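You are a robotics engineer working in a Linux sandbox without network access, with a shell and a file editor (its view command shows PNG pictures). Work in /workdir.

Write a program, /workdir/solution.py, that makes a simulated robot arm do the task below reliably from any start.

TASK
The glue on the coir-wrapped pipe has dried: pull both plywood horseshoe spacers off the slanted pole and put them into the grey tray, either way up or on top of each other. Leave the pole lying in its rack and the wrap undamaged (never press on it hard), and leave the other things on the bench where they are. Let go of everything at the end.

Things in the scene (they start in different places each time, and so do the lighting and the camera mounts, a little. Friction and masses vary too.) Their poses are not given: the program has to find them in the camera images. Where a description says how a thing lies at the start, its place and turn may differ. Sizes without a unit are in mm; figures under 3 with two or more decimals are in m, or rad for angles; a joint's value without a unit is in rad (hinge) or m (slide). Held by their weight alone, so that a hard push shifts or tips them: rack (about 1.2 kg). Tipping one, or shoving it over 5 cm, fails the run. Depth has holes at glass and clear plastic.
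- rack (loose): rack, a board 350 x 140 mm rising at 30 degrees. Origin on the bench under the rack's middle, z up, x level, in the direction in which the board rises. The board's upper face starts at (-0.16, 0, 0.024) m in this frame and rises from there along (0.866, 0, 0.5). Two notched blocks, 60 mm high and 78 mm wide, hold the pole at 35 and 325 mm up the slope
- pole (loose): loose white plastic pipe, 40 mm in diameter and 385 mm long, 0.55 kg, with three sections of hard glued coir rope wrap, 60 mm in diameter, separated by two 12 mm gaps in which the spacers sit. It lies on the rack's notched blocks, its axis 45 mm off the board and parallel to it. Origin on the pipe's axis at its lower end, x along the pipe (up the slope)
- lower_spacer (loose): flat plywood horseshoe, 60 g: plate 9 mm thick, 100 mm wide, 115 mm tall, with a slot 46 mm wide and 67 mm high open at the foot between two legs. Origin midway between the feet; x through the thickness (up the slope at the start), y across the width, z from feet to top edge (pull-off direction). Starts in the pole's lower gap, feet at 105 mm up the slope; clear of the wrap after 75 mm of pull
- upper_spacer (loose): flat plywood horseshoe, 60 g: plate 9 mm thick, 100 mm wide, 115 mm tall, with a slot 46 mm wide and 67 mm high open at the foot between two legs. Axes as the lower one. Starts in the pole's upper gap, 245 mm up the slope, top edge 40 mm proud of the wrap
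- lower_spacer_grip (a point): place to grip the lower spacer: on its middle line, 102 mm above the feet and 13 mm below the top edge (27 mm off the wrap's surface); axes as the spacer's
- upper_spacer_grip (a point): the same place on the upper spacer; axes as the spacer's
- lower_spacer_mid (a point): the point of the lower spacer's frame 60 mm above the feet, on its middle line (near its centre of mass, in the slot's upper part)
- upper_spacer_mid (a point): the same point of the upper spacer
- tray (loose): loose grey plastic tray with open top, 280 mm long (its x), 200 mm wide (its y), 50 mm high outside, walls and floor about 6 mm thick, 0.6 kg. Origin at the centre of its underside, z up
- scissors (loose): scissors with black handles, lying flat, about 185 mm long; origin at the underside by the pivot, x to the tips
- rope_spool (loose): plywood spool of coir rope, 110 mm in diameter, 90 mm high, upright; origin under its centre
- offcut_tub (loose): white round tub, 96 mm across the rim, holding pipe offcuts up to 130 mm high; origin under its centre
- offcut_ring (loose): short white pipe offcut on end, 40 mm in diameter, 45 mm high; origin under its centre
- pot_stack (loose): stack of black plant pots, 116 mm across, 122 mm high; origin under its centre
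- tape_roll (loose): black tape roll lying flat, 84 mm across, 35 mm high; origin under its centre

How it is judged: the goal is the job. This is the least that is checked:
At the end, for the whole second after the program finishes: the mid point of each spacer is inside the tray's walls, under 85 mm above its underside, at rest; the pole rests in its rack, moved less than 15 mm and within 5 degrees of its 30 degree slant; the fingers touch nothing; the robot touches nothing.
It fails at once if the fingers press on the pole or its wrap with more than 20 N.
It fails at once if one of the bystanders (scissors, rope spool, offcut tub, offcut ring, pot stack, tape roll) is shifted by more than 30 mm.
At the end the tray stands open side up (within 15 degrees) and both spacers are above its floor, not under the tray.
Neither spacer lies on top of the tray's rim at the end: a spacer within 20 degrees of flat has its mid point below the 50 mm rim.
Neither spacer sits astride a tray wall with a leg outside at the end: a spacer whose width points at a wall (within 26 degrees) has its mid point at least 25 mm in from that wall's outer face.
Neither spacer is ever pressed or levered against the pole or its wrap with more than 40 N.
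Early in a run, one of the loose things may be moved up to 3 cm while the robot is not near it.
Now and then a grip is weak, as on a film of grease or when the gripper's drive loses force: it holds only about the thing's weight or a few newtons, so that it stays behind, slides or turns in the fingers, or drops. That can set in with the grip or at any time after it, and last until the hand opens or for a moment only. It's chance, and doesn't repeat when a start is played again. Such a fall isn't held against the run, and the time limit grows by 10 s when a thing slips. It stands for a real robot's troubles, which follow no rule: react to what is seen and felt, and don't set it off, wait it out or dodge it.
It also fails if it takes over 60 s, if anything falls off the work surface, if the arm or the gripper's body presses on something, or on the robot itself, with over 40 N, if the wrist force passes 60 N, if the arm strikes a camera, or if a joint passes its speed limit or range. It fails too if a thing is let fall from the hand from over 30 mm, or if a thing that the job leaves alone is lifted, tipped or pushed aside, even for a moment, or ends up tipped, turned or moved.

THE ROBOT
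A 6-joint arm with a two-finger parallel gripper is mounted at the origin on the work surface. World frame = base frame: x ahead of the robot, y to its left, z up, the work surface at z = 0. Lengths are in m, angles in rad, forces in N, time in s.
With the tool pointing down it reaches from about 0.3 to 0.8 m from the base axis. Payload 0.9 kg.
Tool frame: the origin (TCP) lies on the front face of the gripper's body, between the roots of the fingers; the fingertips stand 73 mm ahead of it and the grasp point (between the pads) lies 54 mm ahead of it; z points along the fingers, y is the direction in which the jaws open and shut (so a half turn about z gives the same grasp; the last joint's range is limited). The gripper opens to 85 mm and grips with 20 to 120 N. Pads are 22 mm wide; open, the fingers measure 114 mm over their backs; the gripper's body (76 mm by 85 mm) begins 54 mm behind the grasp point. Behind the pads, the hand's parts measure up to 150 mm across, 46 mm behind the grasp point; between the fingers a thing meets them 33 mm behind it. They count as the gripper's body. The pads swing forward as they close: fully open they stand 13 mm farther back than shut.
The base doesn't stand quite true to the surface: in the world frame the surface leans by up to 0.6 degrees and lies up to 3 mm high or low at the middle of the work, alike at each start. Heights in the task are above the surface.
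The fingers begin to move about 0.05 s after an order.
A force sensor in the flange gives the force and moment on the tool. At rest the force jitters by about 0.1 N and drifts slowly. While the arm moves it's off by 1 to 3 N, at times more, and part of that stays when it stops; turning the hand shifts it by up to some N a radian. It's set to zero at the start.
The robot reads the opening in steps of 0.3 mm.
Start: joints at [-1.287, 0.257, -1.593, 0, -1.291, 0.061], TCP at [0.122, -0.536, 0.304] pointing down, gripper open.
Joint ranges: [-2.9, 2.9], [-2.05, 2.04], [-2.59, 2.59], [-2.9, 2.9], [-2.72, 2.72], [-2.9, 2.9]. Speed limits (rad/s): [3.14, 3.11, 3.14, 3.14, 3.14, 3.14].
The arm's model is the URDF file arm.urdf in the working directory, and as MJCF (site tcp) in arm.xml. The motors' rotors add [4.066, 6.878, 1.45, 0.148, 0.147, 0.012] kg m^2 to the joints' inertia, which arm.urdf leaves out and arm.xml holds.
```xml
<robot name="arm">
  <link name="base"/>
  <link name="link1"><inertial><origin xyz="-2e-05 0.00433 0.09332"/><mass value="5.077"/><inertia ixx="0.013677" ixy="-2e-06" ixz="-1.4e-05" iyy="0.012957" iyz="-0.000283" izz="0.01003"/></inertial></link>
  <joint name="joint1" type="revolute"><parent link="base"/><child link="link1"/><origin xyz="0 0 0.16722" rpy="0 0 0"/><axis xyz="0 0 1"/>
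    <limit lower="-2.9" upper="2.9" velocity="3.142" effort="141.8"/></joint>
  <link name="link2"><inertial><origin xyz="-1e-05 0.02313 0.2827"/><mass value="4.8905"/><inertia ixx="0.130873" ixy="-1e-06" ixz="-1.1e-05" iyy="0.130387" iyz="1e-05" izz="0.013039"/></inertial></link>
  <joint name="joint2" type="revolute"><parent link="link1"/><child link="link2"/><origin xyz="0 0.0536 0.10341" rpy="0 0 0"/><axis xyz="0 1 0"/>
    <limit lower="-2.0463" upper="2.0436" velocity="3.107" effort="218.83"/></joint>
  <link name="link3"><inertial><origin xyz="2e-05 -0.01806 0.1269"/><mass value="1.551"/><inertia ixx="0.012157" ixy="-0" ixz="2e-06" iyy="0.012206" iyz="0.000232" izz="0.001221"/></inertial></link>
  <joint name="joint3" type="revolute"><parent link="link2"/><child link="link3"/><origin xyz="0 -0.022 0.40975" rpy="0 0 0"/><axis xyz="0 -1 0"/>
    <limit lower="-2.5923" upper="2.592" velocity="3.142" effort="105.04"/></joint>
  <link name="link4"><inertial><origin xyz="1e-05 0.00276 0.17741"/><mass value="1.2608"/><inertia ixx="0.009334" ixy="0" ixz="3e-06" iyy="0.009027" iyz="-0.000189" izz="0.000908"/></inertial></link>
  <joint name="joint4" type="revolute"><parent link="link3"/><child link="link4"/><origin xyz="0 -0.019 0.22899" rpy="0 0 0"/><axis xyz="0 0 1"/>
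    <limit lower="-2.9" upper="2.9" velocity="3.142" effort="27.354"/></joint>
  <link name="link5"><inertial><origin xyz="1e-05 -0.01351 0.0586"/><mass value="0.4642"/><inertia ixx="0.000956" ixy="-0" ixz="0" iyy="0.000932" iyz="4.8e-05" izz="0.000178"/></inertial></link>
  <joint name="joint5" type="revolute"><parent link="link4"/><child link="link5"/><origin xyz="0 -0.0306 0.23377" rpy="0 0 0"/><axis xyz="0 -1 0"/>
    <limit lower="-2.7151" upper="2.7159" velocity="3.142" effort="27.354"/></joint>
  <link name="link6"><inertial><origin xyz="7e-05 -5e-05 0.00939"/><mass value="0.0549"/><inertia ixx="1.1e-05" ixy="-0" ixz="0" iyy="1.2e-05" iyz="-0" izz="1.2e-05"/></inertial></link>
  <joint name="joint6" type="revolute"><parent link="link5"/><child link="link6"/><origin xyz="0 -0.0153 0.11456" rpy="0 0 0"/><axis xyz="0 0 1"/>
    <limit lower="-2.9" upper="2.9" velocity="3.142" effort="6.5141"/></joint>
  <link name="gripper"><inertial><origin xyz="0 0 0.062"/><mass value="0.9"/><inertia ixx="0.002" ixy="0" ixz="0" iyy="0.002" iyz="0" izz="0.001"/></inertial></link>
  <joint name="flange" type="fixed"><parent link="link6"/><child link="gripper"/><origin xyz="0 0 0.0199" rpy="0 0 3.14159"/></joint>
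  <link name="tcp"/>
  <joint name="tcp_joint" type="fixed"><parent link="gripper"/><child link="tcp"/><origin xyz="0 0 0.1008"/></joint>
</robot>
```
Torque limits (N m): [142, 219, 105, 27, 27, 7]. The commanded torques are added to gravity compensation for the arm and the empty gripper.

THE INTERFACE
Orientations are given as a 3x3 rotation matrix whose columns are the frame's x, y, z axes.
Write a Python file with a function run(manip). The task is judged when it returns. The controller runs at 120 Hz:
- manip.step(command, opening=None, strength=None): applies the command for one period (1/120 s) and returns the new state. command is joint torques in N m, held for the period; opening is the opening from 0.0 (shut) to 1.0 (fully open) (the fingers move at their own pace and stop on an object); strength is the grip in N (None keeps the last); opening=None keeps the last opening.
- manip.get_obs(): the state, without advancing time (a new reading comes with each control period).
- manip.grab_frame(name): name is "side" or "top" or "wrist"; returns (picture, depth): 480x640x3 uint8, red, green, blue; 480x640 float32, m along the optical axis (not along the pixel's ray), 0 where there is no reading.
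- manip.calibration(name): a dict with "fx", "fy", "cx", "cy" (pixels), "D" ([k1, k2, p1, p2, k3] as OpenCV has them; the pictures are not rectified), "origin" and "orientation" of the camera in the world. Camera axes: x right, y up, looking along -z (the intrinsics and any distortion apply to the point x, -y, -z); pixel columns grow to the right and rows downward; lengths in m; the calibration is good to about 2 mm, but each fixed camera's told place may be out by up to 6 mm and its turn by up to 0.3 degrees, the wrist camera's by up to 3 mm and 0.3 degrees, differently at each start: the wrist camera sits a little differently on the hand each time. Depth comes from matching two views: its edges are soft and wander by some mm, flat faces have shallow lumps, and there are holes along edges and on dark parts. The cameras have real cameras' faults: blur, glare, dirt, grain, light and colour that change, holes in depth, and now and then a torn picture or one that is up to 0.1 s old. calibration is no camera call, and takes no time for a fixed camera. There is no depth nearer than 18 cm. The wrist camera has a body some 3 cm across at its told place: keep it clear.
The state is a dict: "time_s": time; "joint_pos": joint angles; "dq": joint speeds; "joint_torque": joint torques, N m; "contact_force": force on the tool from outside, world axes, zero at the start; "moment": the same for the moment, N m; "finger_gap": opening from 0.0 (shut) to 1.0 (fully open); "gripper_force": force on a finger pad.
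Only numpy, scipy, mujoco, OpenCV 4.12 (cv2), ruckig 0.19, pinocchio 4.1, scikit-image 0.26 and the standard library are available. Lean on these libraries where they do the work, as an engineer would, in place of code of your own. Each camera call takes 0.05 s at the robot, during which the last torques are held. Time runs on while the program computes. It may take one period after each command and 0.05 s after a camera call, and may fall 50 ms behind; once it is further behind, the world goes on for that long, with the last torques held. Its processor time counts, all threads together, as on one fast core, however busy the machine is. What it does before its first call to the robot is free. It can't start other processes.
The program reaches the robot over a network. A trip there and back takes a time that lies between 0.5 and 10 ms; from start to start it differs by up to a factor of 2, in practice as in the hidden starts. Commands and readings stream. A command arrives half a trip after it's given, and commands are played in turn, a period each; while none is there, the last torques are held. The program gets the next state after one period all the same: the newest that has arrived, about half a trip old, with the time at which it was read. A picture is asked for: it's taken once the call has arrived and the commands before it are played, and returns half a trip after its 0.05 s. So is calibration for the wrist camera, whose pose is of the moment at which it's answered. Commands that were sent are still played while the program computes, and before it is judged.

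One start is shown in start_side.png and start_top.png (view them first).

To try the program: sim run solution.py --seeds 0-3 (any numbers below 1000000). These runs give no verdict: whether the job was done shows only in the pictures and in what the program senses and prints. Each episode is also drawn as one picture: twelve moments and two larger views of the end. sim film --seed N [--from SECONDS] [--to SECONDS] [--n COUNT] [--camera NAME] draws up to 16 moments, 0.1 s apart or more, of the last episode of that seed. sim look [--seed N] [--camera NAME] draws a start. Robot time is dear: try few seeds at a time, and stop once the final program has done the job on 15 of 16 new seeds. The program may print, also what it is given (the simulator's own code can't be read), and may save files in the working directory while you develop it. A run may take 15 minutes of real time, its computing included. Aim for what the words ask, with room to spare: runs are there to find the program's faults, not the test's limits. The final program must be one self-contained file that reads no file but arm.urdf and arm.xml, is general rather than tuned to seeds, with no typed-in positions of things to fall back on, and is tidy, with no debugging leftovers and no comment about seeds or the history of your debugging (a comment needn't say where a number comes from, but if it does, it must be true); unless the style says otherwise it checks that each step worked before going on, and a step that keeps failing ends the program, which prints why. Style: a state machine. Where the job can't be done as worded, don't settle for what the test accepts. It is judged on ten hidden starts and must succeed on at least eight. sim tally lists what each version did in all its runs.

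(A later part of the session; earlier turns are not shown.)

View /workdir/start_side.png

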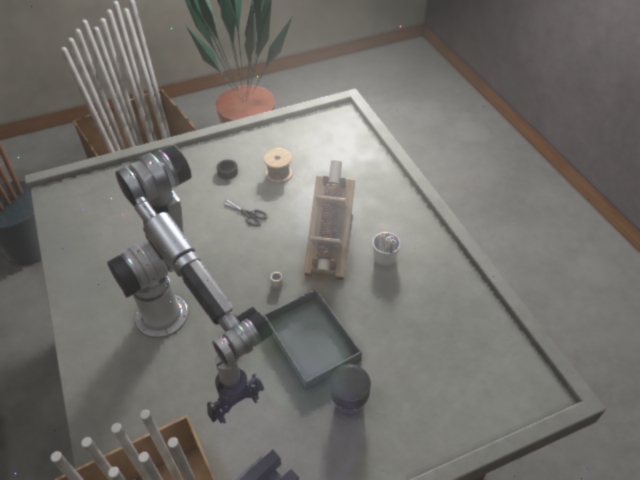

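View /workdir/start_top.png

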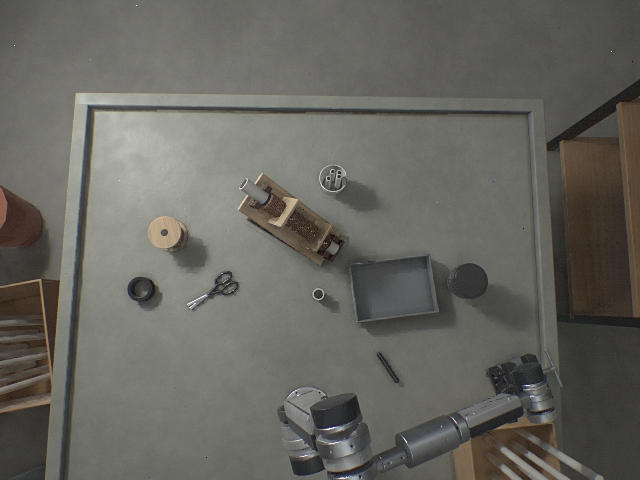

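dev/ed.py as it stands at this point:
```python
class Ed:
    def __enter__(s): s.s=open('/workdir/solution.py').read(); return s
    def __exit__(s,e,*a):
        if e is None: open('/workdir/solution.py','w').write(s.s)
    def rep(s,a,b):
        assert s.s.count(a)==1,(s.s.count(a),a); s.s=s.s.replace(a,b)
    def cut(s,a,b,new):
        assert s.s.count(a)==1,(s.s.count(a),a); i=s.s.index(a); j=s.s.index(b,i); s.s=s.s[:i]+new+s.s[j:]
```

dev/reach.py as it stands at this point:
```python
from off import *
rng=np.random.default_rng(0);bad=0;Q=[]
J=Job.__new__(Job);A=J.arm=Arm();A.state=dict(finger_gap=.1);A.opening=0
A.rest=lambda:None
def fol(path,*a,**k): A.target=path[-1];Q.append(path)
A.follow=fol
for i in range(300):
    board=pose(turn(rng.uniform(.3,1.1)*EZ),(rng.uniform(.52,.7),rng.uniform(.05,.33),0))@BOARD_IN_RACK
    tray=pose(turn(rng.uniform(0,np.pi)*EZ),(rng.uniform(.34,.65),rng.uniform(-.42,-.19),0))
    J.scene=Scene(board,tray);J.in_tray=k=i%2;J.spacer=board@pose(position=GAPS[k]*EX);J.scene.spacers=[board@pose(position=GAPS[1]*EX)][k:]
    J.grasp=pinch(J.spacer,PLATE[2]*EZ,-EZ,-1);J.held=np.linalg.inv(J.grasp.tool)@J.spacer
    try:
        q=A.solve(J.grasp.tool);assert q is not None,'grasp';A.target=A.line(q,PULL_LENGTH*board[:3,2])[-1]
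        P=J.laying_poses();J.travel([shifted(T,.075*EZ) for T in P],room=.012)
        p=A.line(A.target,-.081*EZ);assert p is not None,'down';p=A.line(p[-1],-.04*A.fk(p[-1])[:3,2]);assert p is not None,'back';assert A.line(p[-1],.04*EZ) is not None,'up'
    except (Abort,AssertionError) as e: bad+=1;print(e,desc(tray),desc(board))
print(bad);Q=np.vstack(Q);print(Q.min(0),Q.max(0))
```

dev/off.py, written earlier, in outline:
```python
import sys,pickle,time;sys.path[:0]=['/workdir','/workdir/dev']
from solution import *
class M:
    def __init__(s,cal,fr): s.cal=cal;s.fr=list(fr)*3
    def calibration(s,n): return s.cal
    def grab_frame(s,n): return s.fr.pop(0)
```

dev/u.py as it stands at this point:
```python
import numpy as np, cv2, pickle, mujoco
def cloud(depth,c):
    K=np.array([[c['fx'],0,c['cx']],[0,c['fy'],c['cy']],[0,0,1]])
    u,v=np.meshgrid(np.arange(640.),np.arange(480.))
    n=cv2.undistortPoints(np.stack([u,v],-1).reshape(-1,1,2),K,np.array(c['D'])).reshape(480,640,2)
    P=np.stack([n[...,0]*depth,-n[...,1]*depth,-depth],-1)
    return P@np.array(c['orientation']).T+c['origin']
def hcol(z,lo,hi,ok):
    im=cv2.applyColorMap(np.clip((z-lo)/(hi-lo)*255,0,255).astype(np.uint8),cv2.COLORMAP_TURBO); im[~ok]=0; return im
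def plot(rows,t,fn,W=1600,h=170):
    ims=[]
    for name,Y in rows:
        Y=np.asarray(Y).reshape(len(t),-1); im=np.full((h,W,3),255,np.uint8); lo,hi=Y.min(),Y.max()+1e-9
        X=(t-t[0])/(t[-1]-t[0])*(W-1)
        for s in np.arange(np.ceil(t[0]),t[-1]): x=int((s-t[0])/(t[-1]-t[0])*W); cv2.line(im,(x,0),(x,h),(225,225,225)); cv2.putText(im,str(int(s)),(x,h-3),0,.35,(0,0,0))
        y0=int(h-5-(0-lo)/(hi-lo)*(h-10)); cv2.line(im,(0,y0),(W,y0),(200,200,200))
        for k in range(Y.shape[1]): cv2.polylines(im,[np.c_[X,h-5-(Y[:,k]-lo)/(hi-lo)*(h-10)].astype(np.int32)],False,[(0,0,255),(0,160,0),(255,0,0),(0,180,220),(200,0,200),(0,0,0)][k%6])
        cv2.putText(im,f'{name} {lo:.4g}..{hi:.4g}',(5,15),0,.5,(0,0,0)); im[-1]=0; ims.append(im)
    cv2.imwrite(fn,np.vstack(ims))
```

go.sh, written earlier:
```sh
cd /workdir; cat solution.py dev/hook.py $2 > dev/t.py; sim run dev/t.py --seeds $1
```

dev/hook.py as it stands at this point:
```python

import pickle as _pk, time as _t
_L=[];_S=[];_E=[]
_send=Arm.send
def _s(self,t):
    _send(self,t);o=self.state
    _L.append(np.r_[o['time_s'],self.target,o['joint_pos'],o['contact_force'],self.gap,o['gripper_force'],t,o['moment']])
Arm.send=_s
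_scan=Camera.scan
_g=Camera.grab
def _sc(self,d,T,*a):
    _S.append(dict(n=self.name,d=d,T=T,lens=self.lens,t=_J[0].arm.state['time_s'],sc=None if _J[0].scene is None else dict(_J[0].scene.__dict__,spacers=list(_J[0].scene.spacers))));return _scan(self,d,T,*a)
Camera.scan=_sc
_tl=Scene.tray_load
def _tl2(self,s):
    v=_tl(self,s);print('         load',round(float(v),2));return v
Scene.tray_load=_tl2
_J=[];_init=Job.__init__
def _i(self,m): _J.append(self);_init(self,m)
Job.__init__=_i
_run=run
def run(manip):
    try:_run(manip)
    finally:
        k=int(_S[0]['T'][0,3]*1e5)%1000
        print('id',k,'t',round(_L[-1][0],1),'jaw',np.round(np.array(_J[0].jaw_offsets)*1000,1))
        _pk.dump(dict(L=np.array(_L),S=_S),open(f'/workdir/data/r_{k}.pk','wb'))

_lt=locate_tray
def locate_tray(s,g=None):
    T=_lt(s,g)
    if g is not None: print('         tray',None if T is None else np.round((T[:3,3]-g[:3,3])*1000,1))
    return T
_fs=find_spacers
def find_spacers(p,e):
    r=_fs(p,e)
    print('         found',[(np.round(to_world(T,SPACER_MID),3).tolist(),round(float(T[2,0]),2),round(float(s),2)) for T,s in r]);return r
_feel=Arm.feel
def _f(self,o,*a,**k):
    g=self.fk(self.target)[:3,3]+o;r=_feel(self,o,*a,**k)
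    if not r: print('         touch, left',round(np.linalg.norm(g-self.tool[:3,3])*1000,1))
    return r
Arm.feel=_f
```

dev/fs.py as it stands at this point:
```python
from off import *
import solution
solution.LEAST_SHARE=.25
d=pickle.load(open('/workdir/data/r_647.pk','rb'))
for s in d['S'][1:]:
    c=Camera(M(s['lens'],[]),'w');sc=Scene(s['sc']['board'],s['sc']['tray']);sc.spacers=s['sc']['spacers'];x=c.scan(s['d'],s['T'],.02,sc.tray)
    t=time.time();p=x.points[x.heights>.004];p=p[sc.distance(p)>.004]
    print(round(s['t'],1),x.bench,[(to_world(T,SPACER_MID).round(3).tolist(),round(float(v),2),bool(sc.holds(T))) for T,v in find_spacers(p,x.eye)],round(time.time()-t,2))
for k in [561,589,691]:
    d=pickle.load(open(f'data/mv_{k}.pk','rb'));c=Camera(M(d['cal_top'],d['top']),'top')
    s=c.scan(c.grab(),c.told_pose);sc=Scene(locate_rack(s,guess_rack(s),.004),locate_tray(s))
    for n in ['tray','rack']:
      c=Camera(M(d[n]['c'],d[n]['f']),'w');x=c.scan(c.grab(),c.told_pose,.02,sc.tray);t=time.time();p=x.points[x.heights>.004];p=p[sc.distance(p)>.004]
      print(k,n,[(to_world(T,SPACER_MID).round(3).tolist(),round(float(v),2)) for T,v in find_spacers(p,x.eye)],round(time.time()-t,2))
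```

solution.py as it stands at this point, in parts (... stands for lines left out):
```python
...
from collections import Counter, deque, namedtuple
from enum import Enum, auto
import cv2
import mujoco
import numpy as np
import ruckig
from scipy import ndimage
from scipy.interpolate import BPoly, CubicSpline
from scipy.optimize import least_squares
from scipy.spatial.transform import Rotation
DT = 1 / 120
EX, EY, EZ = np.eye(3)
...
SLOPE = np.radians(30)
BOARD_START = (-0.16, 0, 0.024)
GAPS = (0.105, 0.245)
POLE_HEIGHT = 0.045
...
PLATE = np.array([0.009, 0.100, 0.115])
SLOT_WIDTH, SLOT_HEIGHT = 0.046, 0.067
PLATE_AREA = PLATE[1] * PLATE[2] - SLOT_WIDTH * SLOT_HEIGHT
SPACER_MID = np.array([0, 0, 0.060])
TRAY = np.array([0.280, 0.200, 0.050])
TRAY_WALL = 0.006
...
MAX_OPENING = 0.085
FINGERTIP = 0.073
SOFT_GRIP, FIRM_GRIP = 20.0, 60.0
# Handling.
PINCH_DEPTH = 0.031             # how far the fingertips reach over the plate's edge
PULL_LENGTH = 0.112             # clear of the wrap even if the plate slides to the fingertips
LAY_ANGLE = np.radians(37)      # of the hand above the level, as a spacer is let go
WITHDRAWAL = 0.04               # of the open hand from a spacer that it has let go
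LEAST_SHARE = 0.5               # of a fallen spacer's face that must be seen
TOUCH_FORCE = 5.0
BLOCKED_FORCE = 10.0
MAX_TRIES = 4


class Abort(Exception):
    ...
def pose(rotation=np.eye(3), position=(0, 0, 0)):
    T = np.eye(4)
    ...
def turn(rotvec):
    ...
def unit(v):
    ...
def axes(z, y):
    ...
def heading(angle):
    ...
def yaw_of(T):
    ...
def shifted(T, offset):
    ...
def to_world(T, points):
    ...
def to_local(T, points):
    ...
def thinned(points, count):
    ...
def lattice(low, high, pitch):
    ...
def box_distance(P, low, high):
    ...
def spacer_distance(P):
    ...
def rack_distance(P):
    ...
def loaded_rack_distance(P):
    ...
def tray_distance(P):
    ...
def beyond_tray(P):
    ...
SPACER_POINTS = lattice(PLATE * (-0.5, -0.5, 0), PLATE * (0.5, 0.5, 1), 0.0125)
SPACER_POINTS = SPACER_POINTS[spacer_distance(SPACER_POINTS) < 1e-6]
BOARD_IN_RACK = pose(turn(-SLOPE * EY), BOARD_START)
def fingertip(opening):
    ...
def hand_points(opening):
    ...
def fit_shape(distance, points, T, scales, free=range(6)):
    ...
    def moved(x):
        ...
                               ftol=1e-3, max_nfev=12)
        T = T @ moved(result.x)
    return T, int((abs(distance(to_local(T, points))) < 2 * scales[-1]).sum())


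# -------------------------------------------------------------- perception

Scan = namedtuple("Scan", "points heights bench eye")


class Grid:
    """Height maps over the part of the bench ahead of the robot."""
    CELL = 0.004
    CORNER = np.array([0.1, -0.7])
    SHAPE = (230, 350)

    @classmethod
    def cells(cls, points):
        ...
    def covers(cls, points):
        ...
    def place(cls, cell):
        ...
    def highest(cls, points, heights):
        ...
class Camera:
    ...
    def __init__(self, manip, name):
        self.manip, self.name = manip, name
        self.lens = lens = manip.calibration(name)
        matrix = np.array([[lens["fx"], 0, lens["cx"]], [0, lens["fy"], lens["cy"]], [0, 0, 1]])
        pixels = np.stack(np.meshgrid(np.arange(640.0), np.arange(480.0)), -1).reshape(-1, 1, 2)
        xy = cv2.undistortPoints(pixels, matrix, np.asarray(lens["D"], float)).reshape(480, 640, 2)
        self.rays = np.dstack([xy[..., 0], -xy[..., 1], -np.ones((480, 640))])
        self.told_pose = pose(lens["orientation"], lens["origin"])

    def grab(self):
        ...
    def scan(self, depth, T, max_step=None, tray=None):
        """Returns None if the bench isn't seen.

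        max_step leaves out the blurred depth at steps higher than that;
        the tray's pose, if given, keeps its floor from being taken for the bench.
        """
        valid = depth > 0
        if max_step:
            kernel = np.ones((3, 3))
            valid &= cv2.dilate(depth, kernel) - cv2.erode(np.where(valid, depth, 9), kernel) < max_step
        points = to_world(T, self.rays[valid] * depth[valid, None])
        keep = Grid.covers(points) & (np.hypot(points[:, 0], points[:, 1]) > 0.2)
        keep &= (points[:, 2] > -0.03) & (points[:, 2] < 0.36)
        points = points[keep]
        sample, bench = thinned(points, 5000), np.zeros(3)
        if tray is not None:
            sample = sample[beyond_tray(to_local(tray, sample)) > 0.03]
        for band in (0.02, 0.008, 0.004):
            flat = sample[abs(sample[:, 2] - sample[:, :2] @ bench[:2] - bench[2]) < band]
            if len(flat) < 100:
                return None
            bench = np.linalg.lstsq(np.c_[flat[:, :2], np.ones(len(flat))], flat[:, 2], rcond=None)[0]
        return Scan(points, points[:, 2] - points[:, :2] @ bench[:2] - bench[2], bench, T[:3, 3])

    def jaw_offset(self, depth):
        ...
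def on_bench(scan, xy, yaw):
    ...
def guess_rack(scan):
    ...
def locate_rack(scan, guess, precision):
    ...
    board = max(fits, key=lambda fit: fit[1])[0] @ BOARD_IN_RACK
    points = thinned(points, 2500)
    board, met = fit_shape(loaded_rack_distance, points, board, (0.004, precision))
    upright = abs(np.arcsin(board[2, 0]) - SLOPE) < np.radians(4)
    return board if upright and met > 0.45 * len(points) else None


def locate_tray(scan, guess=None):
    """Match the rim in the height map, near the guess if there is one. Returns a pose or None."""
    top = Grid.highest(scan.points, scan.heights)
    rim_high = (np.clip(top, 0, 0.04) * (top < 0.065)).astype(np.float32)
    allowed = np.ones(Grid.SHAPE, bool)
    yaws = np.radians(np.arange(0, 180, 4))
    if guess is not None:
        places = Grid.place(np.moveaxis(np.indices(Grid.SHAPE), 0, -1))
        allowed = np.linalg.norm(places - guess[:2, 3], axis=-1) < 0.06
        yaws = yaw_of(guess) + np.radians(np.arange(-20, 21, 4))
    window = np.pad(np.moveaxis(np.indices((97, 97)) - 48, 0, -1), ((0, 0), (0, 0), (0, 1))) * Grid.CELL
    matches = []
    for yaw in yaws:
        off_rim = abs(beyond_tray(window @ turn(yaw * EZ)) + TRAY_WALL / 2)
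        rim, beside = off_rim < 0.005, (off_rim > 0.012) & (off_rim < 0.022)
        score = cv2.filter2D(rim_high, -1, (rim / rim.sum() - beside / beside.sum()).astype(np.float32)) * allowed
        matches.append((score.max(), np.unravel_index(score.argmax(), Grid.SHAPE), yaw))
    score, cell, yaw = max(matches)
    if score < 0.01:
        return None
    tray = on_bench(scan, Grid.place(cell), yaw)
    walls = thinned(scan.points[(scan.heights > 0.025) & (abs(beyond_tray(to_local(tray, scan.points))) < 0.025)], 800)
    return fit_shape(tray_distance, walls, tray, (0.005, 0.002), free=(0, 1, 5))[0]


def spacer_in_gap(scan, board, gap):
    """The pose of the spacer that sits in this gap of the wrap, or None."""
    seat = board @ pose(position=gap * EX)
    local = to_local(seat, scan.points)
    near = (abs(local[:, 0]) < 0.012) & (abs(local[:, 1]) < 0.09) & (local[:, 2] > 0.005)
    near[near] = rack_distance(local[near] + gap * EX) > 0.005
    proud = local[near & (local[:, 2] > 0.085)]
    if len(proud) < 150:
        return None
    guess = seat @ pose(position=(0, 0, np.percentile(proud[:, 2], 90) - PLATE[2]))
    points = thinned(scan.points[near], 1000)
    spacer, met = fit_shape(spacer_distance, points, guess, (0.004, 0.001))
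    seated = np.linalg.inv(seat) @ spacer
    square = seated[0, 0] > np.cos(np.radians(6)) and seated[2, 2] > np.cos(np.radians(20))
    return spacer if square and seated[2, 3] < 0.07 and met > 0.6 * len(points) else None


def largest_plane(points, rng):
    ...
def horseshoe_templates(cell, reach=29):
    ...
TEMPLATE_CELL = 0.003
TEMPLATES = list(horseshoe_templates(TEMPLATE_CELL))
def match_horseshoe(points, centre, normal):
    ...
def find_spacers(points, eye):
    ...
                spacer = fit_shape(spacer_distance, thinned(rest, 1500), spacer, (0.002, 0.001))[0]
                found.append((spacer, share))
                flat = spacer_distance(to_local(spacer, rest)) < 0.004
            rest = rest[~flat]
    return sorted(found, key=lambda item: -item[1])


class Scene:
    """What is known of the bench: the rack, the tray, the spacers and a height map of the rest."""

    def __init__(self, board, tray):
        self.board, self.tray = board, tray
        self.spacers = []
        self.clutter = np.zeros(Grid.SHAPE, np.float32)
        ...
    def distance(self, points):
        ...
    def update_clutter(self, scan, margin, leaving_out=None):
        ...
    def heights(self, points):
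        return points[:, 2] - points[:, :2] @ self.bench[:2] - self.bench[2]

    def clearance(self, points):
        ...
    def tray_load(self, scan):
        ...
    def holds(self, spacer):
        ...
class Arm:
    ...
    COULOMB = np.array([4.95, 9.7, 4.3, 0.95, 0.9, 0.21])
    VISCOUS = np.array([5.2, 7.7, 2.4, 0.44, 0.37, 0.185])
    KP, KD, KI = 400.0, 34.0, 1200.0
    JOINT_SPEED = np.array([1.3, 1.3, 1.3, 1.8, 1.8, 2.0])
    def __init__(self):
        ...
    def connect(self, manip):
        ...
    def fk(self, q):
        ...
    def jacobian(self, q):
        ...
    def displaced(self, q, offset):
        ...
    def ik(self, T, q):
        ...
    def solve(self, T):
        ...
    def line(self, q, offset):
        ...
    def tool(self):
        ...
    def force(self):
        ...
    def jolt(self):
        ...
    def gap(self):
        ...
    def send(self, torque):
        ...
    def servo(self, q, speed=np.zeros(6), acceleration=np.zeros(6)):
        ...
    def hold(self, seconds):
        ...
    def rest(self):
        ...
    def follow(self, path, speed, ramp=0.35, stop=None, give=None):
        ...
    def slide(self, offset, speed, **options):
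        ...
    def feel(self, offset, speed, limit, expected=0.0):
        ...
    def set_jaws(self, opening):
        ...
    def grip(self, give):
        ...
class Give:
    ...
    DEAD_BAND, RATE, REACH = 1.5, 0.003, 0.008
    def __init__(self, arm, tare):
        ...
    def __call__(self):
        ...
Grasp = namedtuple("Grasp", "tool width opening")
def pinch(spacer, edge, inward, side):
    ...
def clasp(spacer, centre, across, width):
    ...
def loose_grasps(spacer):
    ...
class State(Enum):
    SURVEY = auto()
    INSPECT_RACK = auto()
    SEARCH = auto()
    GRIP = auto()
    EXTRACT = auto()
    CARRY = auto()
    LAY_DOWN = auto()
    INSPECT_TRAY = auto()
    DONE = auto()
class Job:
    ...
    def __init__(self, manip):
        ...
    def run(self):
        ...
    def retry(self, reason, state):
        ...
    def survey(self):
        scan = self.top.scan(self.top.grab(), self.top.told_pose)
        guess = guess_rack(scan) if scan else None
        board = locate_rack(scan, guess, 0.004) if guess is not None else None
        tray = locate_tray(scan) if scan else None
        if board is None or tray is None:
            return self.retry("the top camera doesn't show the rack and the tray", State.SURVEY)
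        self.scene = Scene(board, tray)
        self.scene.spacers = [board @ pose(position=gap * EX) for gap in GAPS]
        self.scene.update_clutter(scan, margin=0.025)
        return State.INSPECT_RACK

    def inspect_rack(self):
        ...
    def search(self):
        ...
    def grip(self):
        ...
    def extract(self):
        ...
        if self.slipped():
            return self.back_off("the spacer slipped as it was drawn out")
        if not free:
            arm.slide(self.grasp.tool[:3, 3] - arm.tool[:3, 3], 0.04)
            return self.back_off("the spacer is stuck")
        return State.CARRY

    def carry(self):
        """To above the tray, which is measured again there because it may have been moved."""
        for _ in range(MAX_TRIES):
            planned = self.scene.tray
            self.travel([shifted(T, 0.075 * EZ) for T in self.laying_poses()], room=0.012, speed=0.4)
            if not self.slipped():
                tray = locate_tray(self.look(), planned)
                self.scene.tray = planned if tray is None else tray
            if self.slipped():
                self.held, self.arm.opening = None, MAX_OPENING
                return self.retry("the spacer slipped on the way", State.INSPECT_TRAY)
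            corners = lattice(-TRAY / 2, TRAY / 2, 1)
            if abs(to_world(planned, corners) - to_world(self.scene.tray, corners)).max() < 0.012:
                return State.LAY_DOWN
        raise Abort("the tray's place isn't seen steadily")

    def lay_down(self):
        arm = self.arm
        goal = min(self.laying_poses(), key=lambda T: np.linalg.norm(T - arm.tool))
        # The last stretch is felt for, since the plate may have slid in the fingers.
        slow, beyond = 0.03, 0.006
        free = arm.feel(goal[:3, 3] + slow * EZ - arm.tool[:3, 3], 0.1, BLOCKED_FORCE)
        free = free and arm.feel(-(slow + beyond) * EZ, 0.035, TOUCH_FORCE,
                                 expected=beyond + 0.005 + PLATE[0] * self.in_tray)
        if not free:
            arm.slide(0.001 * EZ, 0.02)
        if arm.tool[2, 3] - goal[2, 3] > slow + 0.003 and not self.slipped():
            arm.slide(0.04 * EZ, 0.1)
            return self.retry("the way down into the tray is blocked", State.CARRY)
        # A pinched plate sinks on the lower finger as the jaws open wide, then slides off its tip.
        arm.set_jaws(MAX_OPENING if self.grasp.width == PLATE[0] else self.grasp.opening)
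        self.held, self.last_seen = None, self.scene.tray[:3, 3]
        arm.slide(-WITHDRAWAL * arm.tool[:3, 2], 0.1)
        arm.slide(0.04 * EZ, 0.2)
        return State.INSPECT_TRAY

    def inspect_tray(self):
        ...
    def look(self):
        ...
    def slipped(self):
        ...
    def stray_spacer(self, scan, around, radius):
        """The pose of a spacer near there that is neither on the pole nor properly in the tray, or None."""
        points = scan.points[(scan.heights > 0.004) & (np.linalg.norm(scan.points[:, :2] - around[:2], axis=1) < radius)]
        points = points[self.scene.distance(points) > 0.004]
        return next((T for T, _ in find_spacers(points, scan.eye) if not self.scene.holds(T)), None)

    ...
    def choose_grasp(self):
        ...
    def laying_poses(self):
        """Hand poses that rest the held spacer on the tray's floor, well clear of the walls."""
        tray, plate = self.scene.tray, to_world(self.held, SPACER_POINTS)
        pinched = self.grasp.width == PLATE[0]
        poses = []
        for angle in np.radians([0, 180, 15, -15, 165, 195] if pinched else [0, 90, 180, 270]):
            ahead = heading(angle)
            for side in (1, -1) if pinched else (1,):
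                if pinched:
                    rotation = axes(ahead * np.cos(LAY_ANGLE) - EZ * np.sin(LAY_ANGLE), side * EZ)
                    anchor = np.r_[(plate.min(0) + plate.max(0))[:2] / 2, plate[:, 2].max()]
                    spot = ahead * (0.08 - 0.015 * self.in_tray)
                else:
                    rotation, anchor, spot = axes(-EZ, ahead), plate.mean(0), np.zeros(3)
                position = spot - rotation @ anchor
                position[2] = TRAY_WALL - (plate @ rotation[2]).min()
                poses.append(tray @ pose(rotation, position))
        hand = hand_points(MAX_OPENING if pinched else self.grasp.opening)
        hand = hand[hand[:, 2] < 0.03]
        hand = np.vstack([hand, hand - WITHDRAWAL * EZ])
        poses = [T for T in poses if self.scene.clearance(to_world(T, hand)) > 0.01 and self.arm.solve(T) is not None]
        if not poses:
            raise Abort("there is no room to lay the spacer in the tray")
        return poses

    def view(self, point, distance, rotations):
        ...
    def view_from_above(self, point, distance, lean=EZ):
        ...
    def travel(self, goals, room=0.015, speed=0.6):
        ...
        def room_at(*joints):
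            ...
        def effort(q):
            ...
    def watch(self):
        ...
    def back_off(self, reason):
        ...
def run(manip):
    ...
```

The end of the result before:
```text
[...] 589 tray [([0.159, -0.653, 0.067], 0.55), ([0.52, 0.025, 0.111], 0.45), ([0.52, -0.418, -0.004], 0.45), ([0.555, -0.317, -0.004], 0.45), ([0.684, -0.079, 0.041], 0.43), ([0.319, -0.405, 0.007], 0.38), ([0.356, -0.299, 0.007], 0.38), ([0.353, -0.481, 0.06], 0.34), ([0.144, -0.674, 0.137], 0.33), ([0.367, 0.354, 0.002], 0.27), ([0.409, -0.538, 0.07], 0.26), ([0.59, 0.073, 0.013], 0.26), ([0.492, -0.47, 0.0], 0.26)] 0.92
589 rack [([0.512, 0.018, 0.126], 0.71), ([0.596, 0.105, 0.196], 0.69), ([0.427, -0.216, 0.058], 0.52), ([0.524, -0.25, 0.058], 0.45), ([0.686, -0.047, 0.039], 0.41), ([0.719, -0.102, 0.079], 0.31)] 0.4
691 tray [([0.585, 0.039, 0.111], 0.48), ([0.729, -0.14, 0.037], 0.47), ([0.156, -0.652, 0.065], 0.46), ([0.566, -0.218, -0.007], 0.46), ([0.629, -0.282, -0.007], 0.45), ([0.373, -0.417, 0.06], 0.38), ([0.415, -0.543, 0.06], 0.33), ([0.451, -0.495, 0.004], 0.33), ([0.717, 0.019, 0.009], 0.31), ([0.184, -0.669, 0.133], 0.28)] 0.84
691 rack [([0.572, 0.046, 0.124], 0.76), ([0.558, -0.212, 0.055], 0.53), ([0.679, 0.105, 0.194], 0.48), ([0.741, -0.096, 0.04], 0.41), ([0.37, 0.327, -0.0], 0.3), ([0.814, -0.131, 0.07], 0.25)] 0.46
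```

```bash
cd /workdir; python - <<'E'
import sys;sys.path.insert(0,'dev')
from ed import Ed
with Ed() as e:
    e.rep('Scan = namedtuple("Scan", "points heights bench eye")','''# bench: the plane z = a x + b y + c; probe(points): what the camera saw in their directions.
Scan = namedtuple("Scan", "points heights bench eye probe")''')
    e.rep('''        matrix = np.array([[lens["fx"], 0, lens["cx"]], [0, lens["fy"], lens["cy"]], [0, 0, 1]])
''','''        self.matrix = np.array([[lens["fx"], 0, lens["cx"]], [0, lens["fy"], lens["cy"]], [0, 0, 1]])
        self.distortion = np.asarray(lens["D"], float)
''')
    e.rep('matrix, np.asarray(lens["D"], float))','self.matrix, self.distortion)')
    e.rep('''        return Scan(points, points[:, 2] - points[:, :2] @ bench[:2] - bench[2], bench, T[:3, 3])
''','''        return Scan(points, points[:, 2] - points[:, :2] @ bench[:2] - bench[2], bench, T[:3, 3],
                    lambda targets: self.probe(depth, T, targets))

    def probe(self, depth, T, targets):
        """The points measured along the lines of sight to the targets; NaN where there is no reading."""
        pixels = cv2.projectPoints(to_local(T, targets) * (1, -1, -1), np.zeros(3), np.zeros(3),
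                                   self.matrix, self.distortion)[0].reshape(-1, 2).round()
        u, v = np.clip(pixels, 0, (639, 479)).astype(int).T
        valid = (depth[v, u] > 0) & (u == pixels[:, 0]) & (v == pixels[:, 1])
        return to_world(T, self.rays[v, u] * np.where(valid, depth[v, u], np.nan)[:, None])
''')
    e.cut("def find_spacers","class Scene",'''def confirmed(scan, spacer):
    """Whether the depth shows this spacer's face, nothing through it, and no more of its plane around it."""
    side = np.sign(to_local(spacer, scan.eye)[0])
    plane = lattice((0, -0.066, -0.016), (0, 0.066, 0.131), 0.004)
    outside = spacer_distance(plane)
    seen = scan.probe(to_world(spacer, plane + side * PLATE[0] / 2 * EX))
    proud = side * to_local(spacer, seen)[:, 0] - PLATE[0] / 2
    face, around = proud[outside < -0.004], proud[(outside > 0.005) & (outside < 0.015)]
    return (np.mean(abs(face) < 0.002) > LEAST_SHARE and np.mean(face < -0.004) < 0.06
            and np.mean(abs(around) < 0.002) < 0.25)


def find_spacers(scan, points):
    """Yields the poses of spacers that lie anyhow among these points of the scan."""
    rng = np.random.default_rng(0)
    labels, _ = ndimage.label(Grid.highest(points, points[:, 2] + 1) > 0)
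    label = labels[Grid.cells(points)]
    for index in np.argsort(-np.bincount(label, minlength=1))[:8]:
        rest = points[label == index]
        for _ in range(4):
            if len(rest) < 250:
                break
            centre, normal, flat = largest_plane(rest, rng)
            spacer, share = match_horseshoe(rest[flat], centre, normal * np.sign(normal @ (scan.eye - centre)))
            if share > LEAST_SHARE:
                spacer = fit_shape(spacer_distance, thinned(rest, 1500), spacer, (0.002, 0.001))[0]
                if confirmed(scan, spacer):
                    yield spacer
                    flat = spacer_distance(to_local(spacer, rest)) < 0.004
            rest = rest[~flat]


''')
    e.rep("for T, _ in find_spacers(points, scan.eye)","for T in find_spacers(scan, points)")
    e.rep("LEAST_SHARE = 0.5 ","LEAST_SHARE = 0.4 ")
    e.rep('''        poses = [T for T in poses if self.scene.clearance(to_world(T, hand)) > 0.01 and self.arm.solve(T) is not None]
''','''
        def feasible(T):
            back = -WITHDRAWAL * T[:3, 2]
            return (self.scene.clearance(to_world(T, hand)) > 0.01 and
                    all(self.arm.solve(shifted(T, offset)) is not None for offset in (-0.01 * EZ, back, back + HOVER * EZ)))

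        poses = list(filter(feasible, poses))
''')
    e.rep("shifted(T, 0.075 * EZ)","shifted(T, HOVER * EZ)")
    e.rep("WITHDRAWAL = 0.04 ","HOVER = 0.075                   # of the spacer over the tray's floor, before it is lowered\nWITHDRAWAL = 0.04 ")
    e.rep("ends[:3]","ends[:6]")
s=open('dev/hook.py').read()
i=s.index("def find_spacers");j=s.index("_feel=")
s=s[:i]+'''def find_spacers(s,p):
    for T in _fs(s,p):
        print('         found',np.round(to_world(T,SPACER_MID),3).tolist(),round(float(T[2,0]),2));yield T
'''+s[j:]
open('dev/hook.py','w').write(s)
s=open('dev/fs.py').read().replace("solution.LEAST_SHARE=.25","").replace("round(float(v),2),","").replace(",round(float(v),2)","").replace("for T,v in find_spacers(p,x.eye)","for T in find_spacers(x,p)")
open('dev/fs.py','w').write(s)
E
python dev/fs.py; python dev/reach.py; bash dev/go.sh 1-4
```

```text
0.6 [ 0.0034 -0.0037 -0.0006] [([0.56, -0.293, 0.005], False)] 0.27
2.8 [-0.0042 -0.0099  0.0004] [([0.551, 0.469, 0.079], False), ([0.618, 0.197, 0.194], False)] 0.21
9.0 [-0.0015 -0.011  -0.003 ] [([0.34, -0.429, -0.004], False)] 0.49
9.6 [-0.0017 -0.0113 -0.0031] [] 0.3
14.6 [-0.0055 -0.0079 -0.0001] [([0.434, -0.349, 0.011], True)] 0.12
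16.2 [-0.0045 -0.0099  0.0005] [([0.551, 0.469, 0.079], False)] 0.11
22.6 [-0.0028 -0.0108 -0.0024] [([0.436, -0.349, 0.011], True), ([0.44, -0.557, 0.121], False)] 0.33
27.5 [-0.0056 -0.0078 -0.0001] [([0.434, -0.333, 0.02], True)] 0.12
29.1 [-0.0044 -0.0099  0.0005] [([0.551, 0.469, 0.079], False)] 0.11
561 tray [[0.434, -0.554, 0.119], [0.476, 0.178, 0.12], [0.159, -0.652, 0.06]] 0.47
561 rack [[0.475, 0.175, 0.125]] 0.21
589 tray [[0.555, -0.317, -0.004], [0.52, -0.418, -0.004], [0.52, 0.025, 0.111]] 0.47
589 rack [[0.512, 0.018, 0.126], [0.596, 0.105, 0.196]] 0.17
691 tray [[0.588, 0.033, 0.112], [0.566, -0.218, -0.007], [0.629, -0.282, -0.007]] 0.51
691 rack [[0.572, 0.046, 0.124], [0.558, -0.212, -0.007]] 0.18
there is no room to lay the spacer in the tray [ 644.2 -199.8    0.     0.     0.   155.5] [613.5 -84.   24.   15.6 -27.2  58.3]
1
[-1.174  -0.6002 -2.406  -2.3314 -2.1192 -1.0346] [ 0.7483  1.1338 -0.721   1.7596 -0.343   2.1721]
seed 1: ran (29.28 s, 0.77 s of it while the program computed)
  peaks (forces smoothed over 0.04 s; joint_speed as a share of its limit): {'wrist_N': 6.84, 'joint_speed': 0.55}
  printed:
      0.0 s  SURVEY
      0.5 s  INSPECT_RACK
      2.7 s  GRIP
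      5.5 s  EXTRACT
      7.1 s  CARRY
             tray None
      8.8 s  LAY_DOWN
             touch, left 5.6
     12.5 s  INSPECT_TRAY
             tray [ 27.5 -19.6   0.8]
             found [0.353, -0.19, 0.009] 1.0
             load 1.16
     13.9 s  INSPECT_RACK
     15.3 s  GRIP
     18.1 s  EXTRACT
     19.7 s  CARRY
             tray [ 3.2 -5.3  0.2]
     21.6 s  LAY_DOWN
             touch, left 14.6
     25.1 s  INSPECT_TRAY
             tray [-3.3  5.4 -0.2]
             found [0.399, -0.228, 0.018] 0.99
             found [0.353, -0.19, 0.009] 1.0
             load 2.88
     26.6 s  INSPECT_RACK
    Done: both spacers are in the tray and the pole is in its rack.
    id 898 t 28.0 jaw [ 8.6 10.1 10.3 10.  10.1 10.3]
seed 2: ran (28.97 s, 0.85 s of it while the program computed)
  peaks (forces smoothed over 0.04 s; joint_speed as a share of its limit): {'wrist_N': 7.15, 'joint_speed': 0.57}
  printed:
      0.0 s  SURVEY
      0.5 s  INSPECT_RACK
      2.6 s  GRIP
      5.3 s  EXTRACT
      7.0 s  CARRY
             tray None
      8.7 s  LAY_DOWN
             touch, left 1.8
     12.5 s  INSPECT_TRAY
             tray [ 6.2 12.2 -3.8]
             found [0.482, -0.371, 0.01] 1.0
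             load 1.15
     13.8 s  INSPECT_RACK
     15.2 s  GRIP
     18.0 s  EXTRACT
     19.6 s  CARRY
             tray [-0.7 -1.5  0.1]
     21.5 s  LAY_DOWN
             touch, left 14.8
     25.0 s  INSPECT_TRAY
             tray [ 0.6  1.5 -0.1]
             found [0.495, -0.35, 0.019] 1.0
             load 2.69
     26.3 s  INSPECT_RACK
    Done: both spacers are in the tray and the pole is in its rack.
    id 41 t 27.7 jaw [8.6 7.5 7.5 7.5 7.5 7.4]
seed 3: ran (29.11 s, 0.87 s of it while the program computed)
  peaks (forces smoothed over 0.04 s; joint_speed as a share of its limit): {'wrist_N': 5.56, 'joint_speed': 0.57}
  printed:
      0.0 s  SURVEY
      0.5 s  INSPECT_RACK
      2.5 s  GRIP
      5.2 s  EXTRACT
      6.8 s  CARRY
             tray [21.1 -1.3 -2.8]
             tray [ 0.9 -0.2 -0. ]
      9.1 s  LAY_DOWN
             touch, left 4.8
     12.8 s  INSPECT_TRAY
             tray [-1.8 -0.9  0.3]
             found [0.428, -0.38, 0.012] 1.0
             load 1.16
     14.1 s  INSPECT_RACK
     15.5 s  GRIP
     18.3 s  EXTRACT
     19.9 s  CARRY
             tray [ 1.   1.1 -0.4]
     21.7 s  LAY_DOWN
             touch, left 17.5
     25.1 s  INSPECT_TRAY
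             tray [-1.1 -1.1  0.4]
             found [0.432, -0.375, 0.02] 1.0
             load 2.46
     26.4 s  INSPECT_RACK
    Done: both spacers are in the tray and the pole is in its rack.
    id 344 t 27.8 jaw [8.6 7.9 8.  7.8 8.  7.8]
seed 4: ran (31.07 s, 0.96 s of it while the program computed)
  peaks (forces smoothed over 0.04 s; joint_speed as a share of its limit): {'wrist_N': 6.65, 'joint_speed': 0.62}
  printed:
      0.0 s  SURVEY
      0.5 s  INSPECT_RACK
      2.6 s  GRIP
      5.4 s  EXTRACT
      7.0 s  CARRY
             tray [25.4 -8.9 -0.9]
             tray [-0.1 -0.1  0. ]
      9.4 s  LAY_DOWN
             touch, left 4.7
     13.2 s  INSPECT_TRAY
             tray [-1.5  2.  -1.2]
             found [0.578, -0.261, 0.007] 1.0
             load 1.12
     14.9 s  INSPECT_RACK
     16.6 s  GRIP
     19.4 s  EXTRACT
     21.0 s  CARRY
             tray [ 1.6 -2.1  1.2]
     22.9 s  LAY_DOWN
             touch, left 14.8
     26.4 s  INSPECT_TRAY
             tray [-1.6  2.1 -1.2]
             found [0.565, -0.264, 0.016] 1.0
             load 2.5
     28.1 s  INSPECT_RACK
    Done: both spacers are in the tray and the pole is in its rack.
    id 4 t 29.8 jaw [8.6 7.9 7.9 7.9 8.  7.9]
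seed 1 drawn, picture: /workdir/pics/film_15_1.png
seed 2 drawn, picture: /workdir/pics/film_15_2.png
seed 3 drawn, picture: /workdir/pics/film_15_3.png
seed 4 drawn, picture: /workdir/pics/film_15_4.png
4 run
```

```bash
cd /workdir; cat > dev/hv.py <<'E'
from off import *
from u import hcol
ims=[]
for k in [898,41,344,4]:
    S=pickle.load(open(f'/workdir/data/r_{k}.pk','rb'))['S'];s=S[2]
    c=Camera(M(s['lens'],[]),'w');T=s['sc']['tray'];x=c.scan(s['d'],s['T'],.02,T)
    H=Grid.highest(x.points,x.heights);im=cv2.resize(hcol(H,-.01,.1,H>-1),None,fx=3,fy=3,interpolation=0)
    P=np.array([[.137,.097,.05],[-.137,.097,.05],[-.137,-.097,.05],[.137,-.097,.05]])
    cv2.polylines(im,[((to_world(T,P)[:,:2]-Grid.CORNER)/Grid.CELL*3)[:,::-1].astype(np.int32)],True,(255,255,255))
    ims.append(np.vstack([im[30:530,50:530],cv2.resize(hcol(s['d'],.15,.6,s['d']>0),(480,360))]))
cv2.imwrite('m.png',np.hstack(ims))
E
python dev/hv.py
```

View /workdir/m.png

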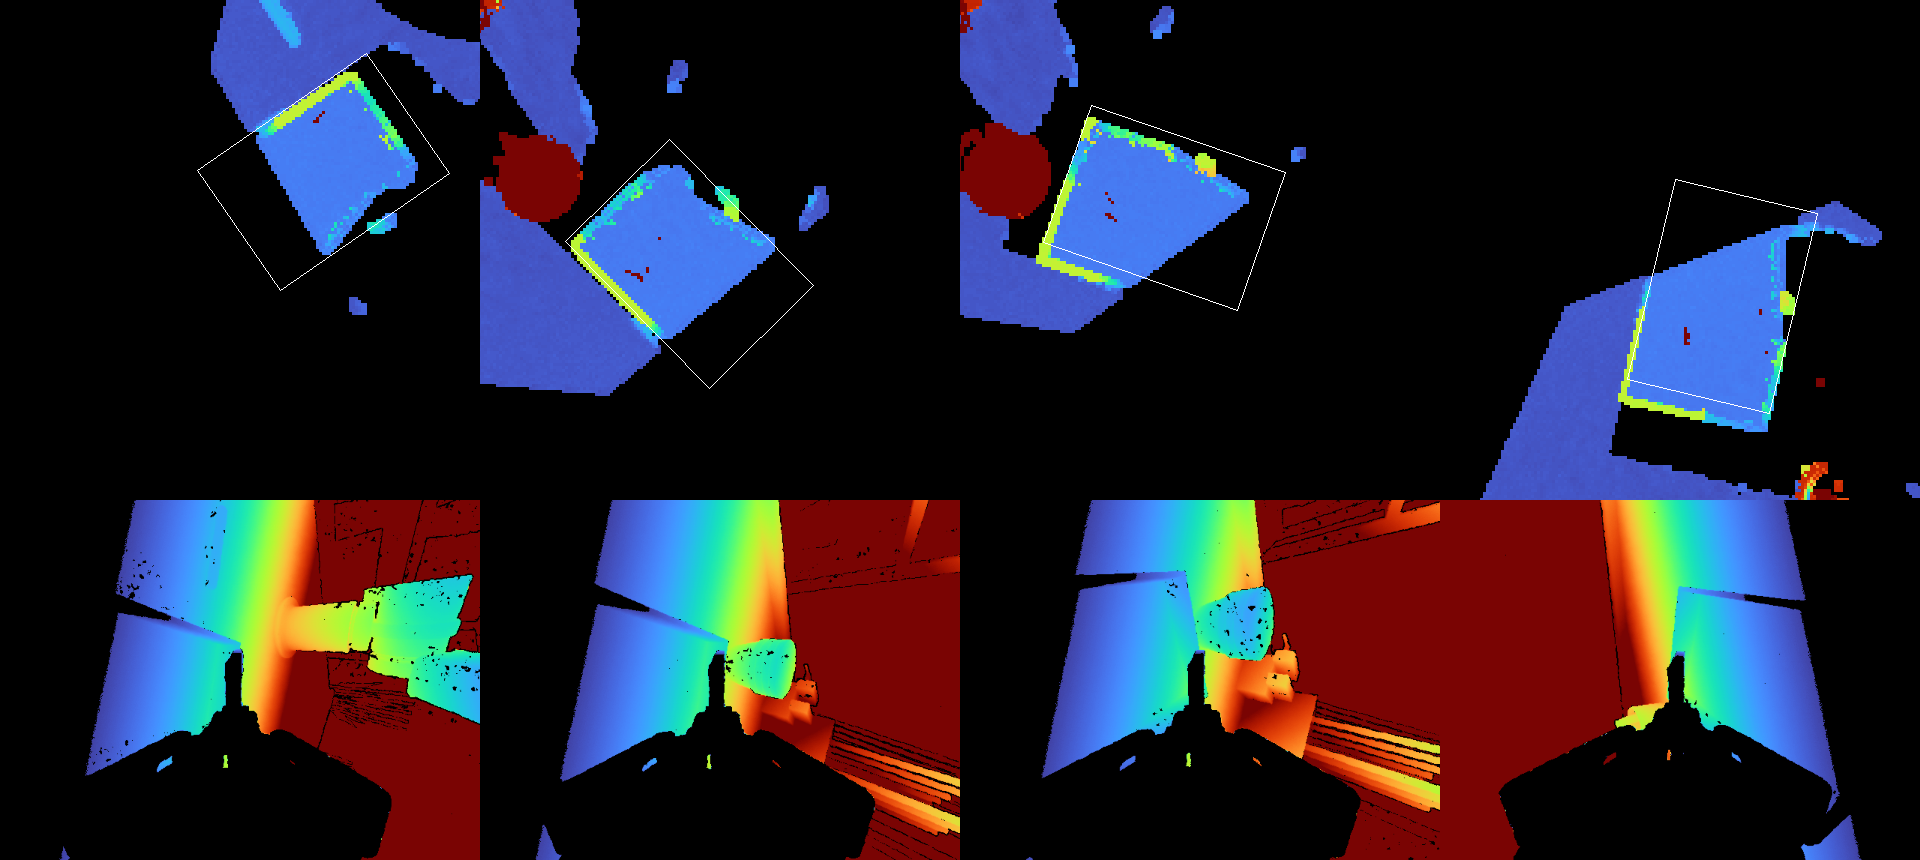

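```bash
cd /workdir; python - <<'E'
import sys;sys.path.insert(0,'dev')
from ed import Ed
with Ed() as e:
    e.cut("def locate_tray","def spacer_in_gap",'''def guess_tray(scan):
    """Match the whole rim in the height map. Returns a pose or None."""
    top = Grid.highest(scan.points, scan.heights)
    rim_high = (np.clip(top, 0, 0.04) * (top < 0.065)).astype(np.float32)
    window = np.pad(np.moveaxis(np.indices((97, 97)) - 48, 0, -1), ((0, 0), (0, 0), (0, 1))) * Grid.CELL
    matches = []
    for yaw in np.radians(np.arange(0, 180, 4)):
        off_rim = abs(beyond_tray(window @ turn(yaw * EZ)) + TRAY_WALL / 2)
        rim, beside = off_rim < 0.005, (off_rim > 0.012) & (off_rim < 0.022)
        score = cv2.filter2D(rim_high, -1, (rim / rim.sum() - beside / beside.sum()).astype(np.float32))
        matches.append((score.max(), np.unravel_index(score.argmax(), Grid.SHAPE), yaw))
    score, cell, yaw = max(matches)
    return on_bench(scan, Grid.place(cell), yaw) if score > 0.012 else None


def locate_tray(scan, guess):
    """Fit the tray to what shows of it, or None. The guess may be out by some centimetres."""
    guess = on_bench(scan, guess[:2, 3], yaw_of(guess))
    near = (beyond_tray(to_local(guess, scan.points)) < 0.06) & (scan.heights < TRAY[2] + 0.004)
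    walls = scan.points[near & (scan.heights > 0.012)]
    floor = scan.points[near & (abs(scan.heights - TRAY_WALL) < 0.002)]
    points = np.vstack([thinned(walls, 500), thinned(floor, 300)])
    fits = [fit_shape(tray_distance, points, guess @ pose(position=(x, y, 0)), (0.008, 0.002), free=(0, 1, 5))
            for x in (0, -0.03, 0.03) for y in (0, -0.03, 0.03)]
    tray = max(fits, key=lambda fit: fit[1])[0]
    walls = to_local(tray, walls)
    walls = walls[abs(tray_distance(walls)) < 0.003]
    on_end_and_side = (abs(walls[:, :2]) > TRAY[:2] / 2 - TRAY_WALL - 0.003).sum(0)
    return tray if on_end_and_side.min() > 60 else None


''')
    e.rep("tray = locate_tray(scan) if scan","tray = guess_tray(scan) if scan")
    e.cut("    def carry(self):","    def lay_down",'''    def carry(self):
        """To above the tray, which is measured again there because it may have been moved."""
        height = HOVER
        for _ in range(MAX_TRIES):
            planned = self.scene.tray
            self.travel([shifted(T, height * EZ) for T in self.laying_poses()], room=0.012, speed=0.4)
            tray = None if self.slipped() else locate_tray(self.look(), planned)
            if self.slipped():
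                self.held = None
                return self.retry("the spacer slipped on the way", State.INSPECT_TRAY)
            if tray is None:
                height += 0.07
                continue
            self.scene.tray = tray
            corners = lattice(-TRAY / 2, TRAY / 2, 1)
            if abs(to_world(planned, corners) - to_world(tray, corners)).max() < 0.012:
                return State.LAY_DOWN
        raise Abort("the tray isn't seen well enough to lay the spacer in it")

''')
    e.cut("    face, around = proud","def find_spacers",'''    face, around = proud[outside < -0.004], proud[(outside > 0.005) & (outside < 0.015)]
    slot = proud[(outside > 0.005) & (abs(plane[:, 1]) < SLOT_WIDTH / 2) & (abs(plane[:, 2] - 0.04) < 0.025)]
    return (np.mean(abs(face) < 0.002) > LEAST_SHARE and np.mean(face < -0.004) < 0.06
            and np.mean(abs(around) < 0.002) < 0.15 and np.mean(abs(slot) > 0.004) > 0.5
            and heights_over(scan.bench, to_world(spacer, SPACER_POINTS)).min() > -0.004)


''')
    e.rep('''spacer's face, nothing through it, and no more of its plane around it."""''','''spacer's face, nothing through it, and its slot and outline open."""''')
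    e.rep("class Grid:",'''def heights_over(bench, points):
    return points[:, 2] - points[:, :2] @ bench[:2] - bench[2]


class Grid:''')
    e.rep("sample[abs(sample[:, 2] - sample[:, :2] @ bench[:2] - bench[2]) < band]","sample[abs(heights_over(bench, sample)) < band]")
    e.rep('''Scan(points, points[:, 2] - points[:, :2] @ bench[:2] - bench[2], bench, T[:3, 3],
                    lambda''','''Scan(points, heights_over(bench, points), bench, T[:3, 3], lambda''')
    e.rep("return points[:, 2] - points[:, :2] @ self.bench[:2] - self.bench[2]","return heights_over(self.bench, points)")
s=open('dev/fs.py').read().replace("locate_tray(s)","guess_tray(s)");open('dev/fs.py','w').write(s)
E
cat > dev/tt.py <<'E'
from off import *
rng=np.random.default_rng(1)
for k in [898,41,344,4,647]:
    S=pickle.load(open(f'/workdir/data/r_{k}.pk','rb'))['S'];true=S[-1]['sc']['tray']
    c=Camera(M(S[0]['lens'],[]),'t');g=guess_tray(c.scan(S[0]['d'],S[0]['T']));print(k,desc(np.linalg.inv(S[1]['sc']['tray'])@g))
    c=Camera(M(S[1]['lens'],[]),'w')
    for s in S[2:]:
        if np.linalg.norm(s['T'][:2,3]-true[:2,3])>.24: continue
        out=[]
        for i in range(12):
            a=rng.uniform(0,7);g=true@pose(turn(rng.uniform(-.15,.15)*EZ),.042*heading(a));x=c.scan(s['d'],s['T'],.02,g);t=time.time();T=locate_tray(x,g)
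            out.append(None if T is None else round(float(abs(to_world(T,lattice(-TRAY/2,TRAY/2,1))-to_world(true,lattice(-TRAY/2,TRAY/2,1))).max()*1000)))
        print('  ',round(s['t'],1),out,round(time.time()-t,2))
E
python dev/tt.py; python dev/fs.py
```

```text
898 [-0.3 -0.9 -0.   0.  -0.  -0.7]
   8.6 [6, 18, 6, 1, 19, 18, 6, 1, 6, 1, 9, 6] 0.09
   13.6 [0, 0, 0, 0, 0, 0, 0, 0, 0, 0, 1, 0] 0.06
   21.4 [6, 1, 1, 14, 1, 1, 6, 9, 1, 6, 6, 14] 0.07
   26.2 [0, 0, 0, 0, 0, 0, 0, 0, 0, 0, 0, 0] 0.06
41 [-3.8 -1.2  0.  -0.  -0.  -0.6]
   8.5 [4, 52, 52, 4, 4, 52, 13, 53, 4, 4, 52, 4] 0.06
   13.4 [0, 0, 0, 0, 0, 0, 0, 0, 0, 0, 0, 0] 0.07
   21.3 [2, 13, 2, 4, 13, 2, 4, 12, 2, 2, 2, 4] 0.06
   25.9 [0, 0, 0, 0, 0, 0, 0, 0, 0, 0, 0, 0] 0.07
344 [-0.3 -1.4  0.  -0.  -0.   1.3]
   8.3 [7, 1, 1, 7, 1, 1, 7, 1, 1, 6, 1, 7] 0.08
   8.9 [11, 11, 7, 1, 1, 7, 11, 7, 1, 11, 2, 11] 0.09
   13.8 [0, 0, 0, 0, 0, 0, 0, 0, 0, 0, 0, 0] 0.08
   21.5 [12, 7, 7, 7, 7, 12, 1, 1, 7, 12, 12, 7] 0.07
   26.1 [0, 0, 0, 0, 0, 0, 0, 0, 0, 0, 0, 0] 0.06
4 [-3.1  0.1  0.  -0.   0.   1.5]
   8.6 [2, 2, 2, 5, 5, 2, 2, 2, 2, 2, 2, 2] 0.08
   9.2 [2, 2, 4, 4, 4, 4, 5, 5, 2, 4, 4, 4] 0.07
   14.5 [0, 0, 0, 0, 0, 0, 0, 0, 0, 0, 0, 0] 0.08
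   22.6 [7, 5, 2, 2, 2, 2, 4, 2, 4, 2, 4, 4] 0.06
   27.6 [0, 0, 0, 0, 0, 0, 0, 0, 0, 0, 0, 0] 0.07
647 [-2.5  0.4  0.   0.  -0.  -0.8]
   9.0 [2, 12, 6, 2, 2, 15, 6, 4, 6, 2, 3, 9] 0.09
   9.6 [2, 6, 2, 6, 6, 2, 3, 2, 2, 6, 6, 2] 0.07
   14.6 [0, 0, 0, 0, 0, 0, 0, 0, 0, 0, 0, 0] 0.07
   22.6 [2, 2, 2, 2, 8, 9, 2, 6, 6, 2, 2, 16] 0.05
   27.5 [0, 0, 0, 0, 0, 0, 0, 0, 0, 0, 0, 0] 0.06
0.6 [ 0.0034 -0.0037 -0.0006] [] 0.24
2.8 [-0.0042 -0.0099  0.0004] [] 0.2
9.0 [-0.0015 -0.011  -0.003 ] [] 0.43
9.6 [-0.0017 -0.0113 -0.0031] [] 0.33
14.6 [-0.0055 -0.0079 -0.0001] [([0.434, -0.349, 0.011], True)] 0.15
16.2 [-0.0045 -0.0099  0.0005] [] 0.14
22.6 [-0.0028 -0.0108 -0.0024] [([0.436, -0.349, 0.011], True)] 0.41
27.5 [-0.0056 -0.0078 -0.0001] [([0.434, -0.333, 0.02], True)] 0.15
29.1 [-0.0044 -0.0099  0.0005] [] 0.12
561 tray [[0.476, 0.178, 0.12]] 0.51
561 rack [[0.475, 0.175, 0.125]] 0.24
589 tray [[0.52, 0.026, 0.11]] 0.51
589 rack [[0.512, 0.018, 0.126], [0.596, 0.105, 0.196]] 0.28
691 tray [[0.588, 0.033, 0.112]] 0.5
691 rack [[0.572, 0.046, 0.124]] 0.19
```

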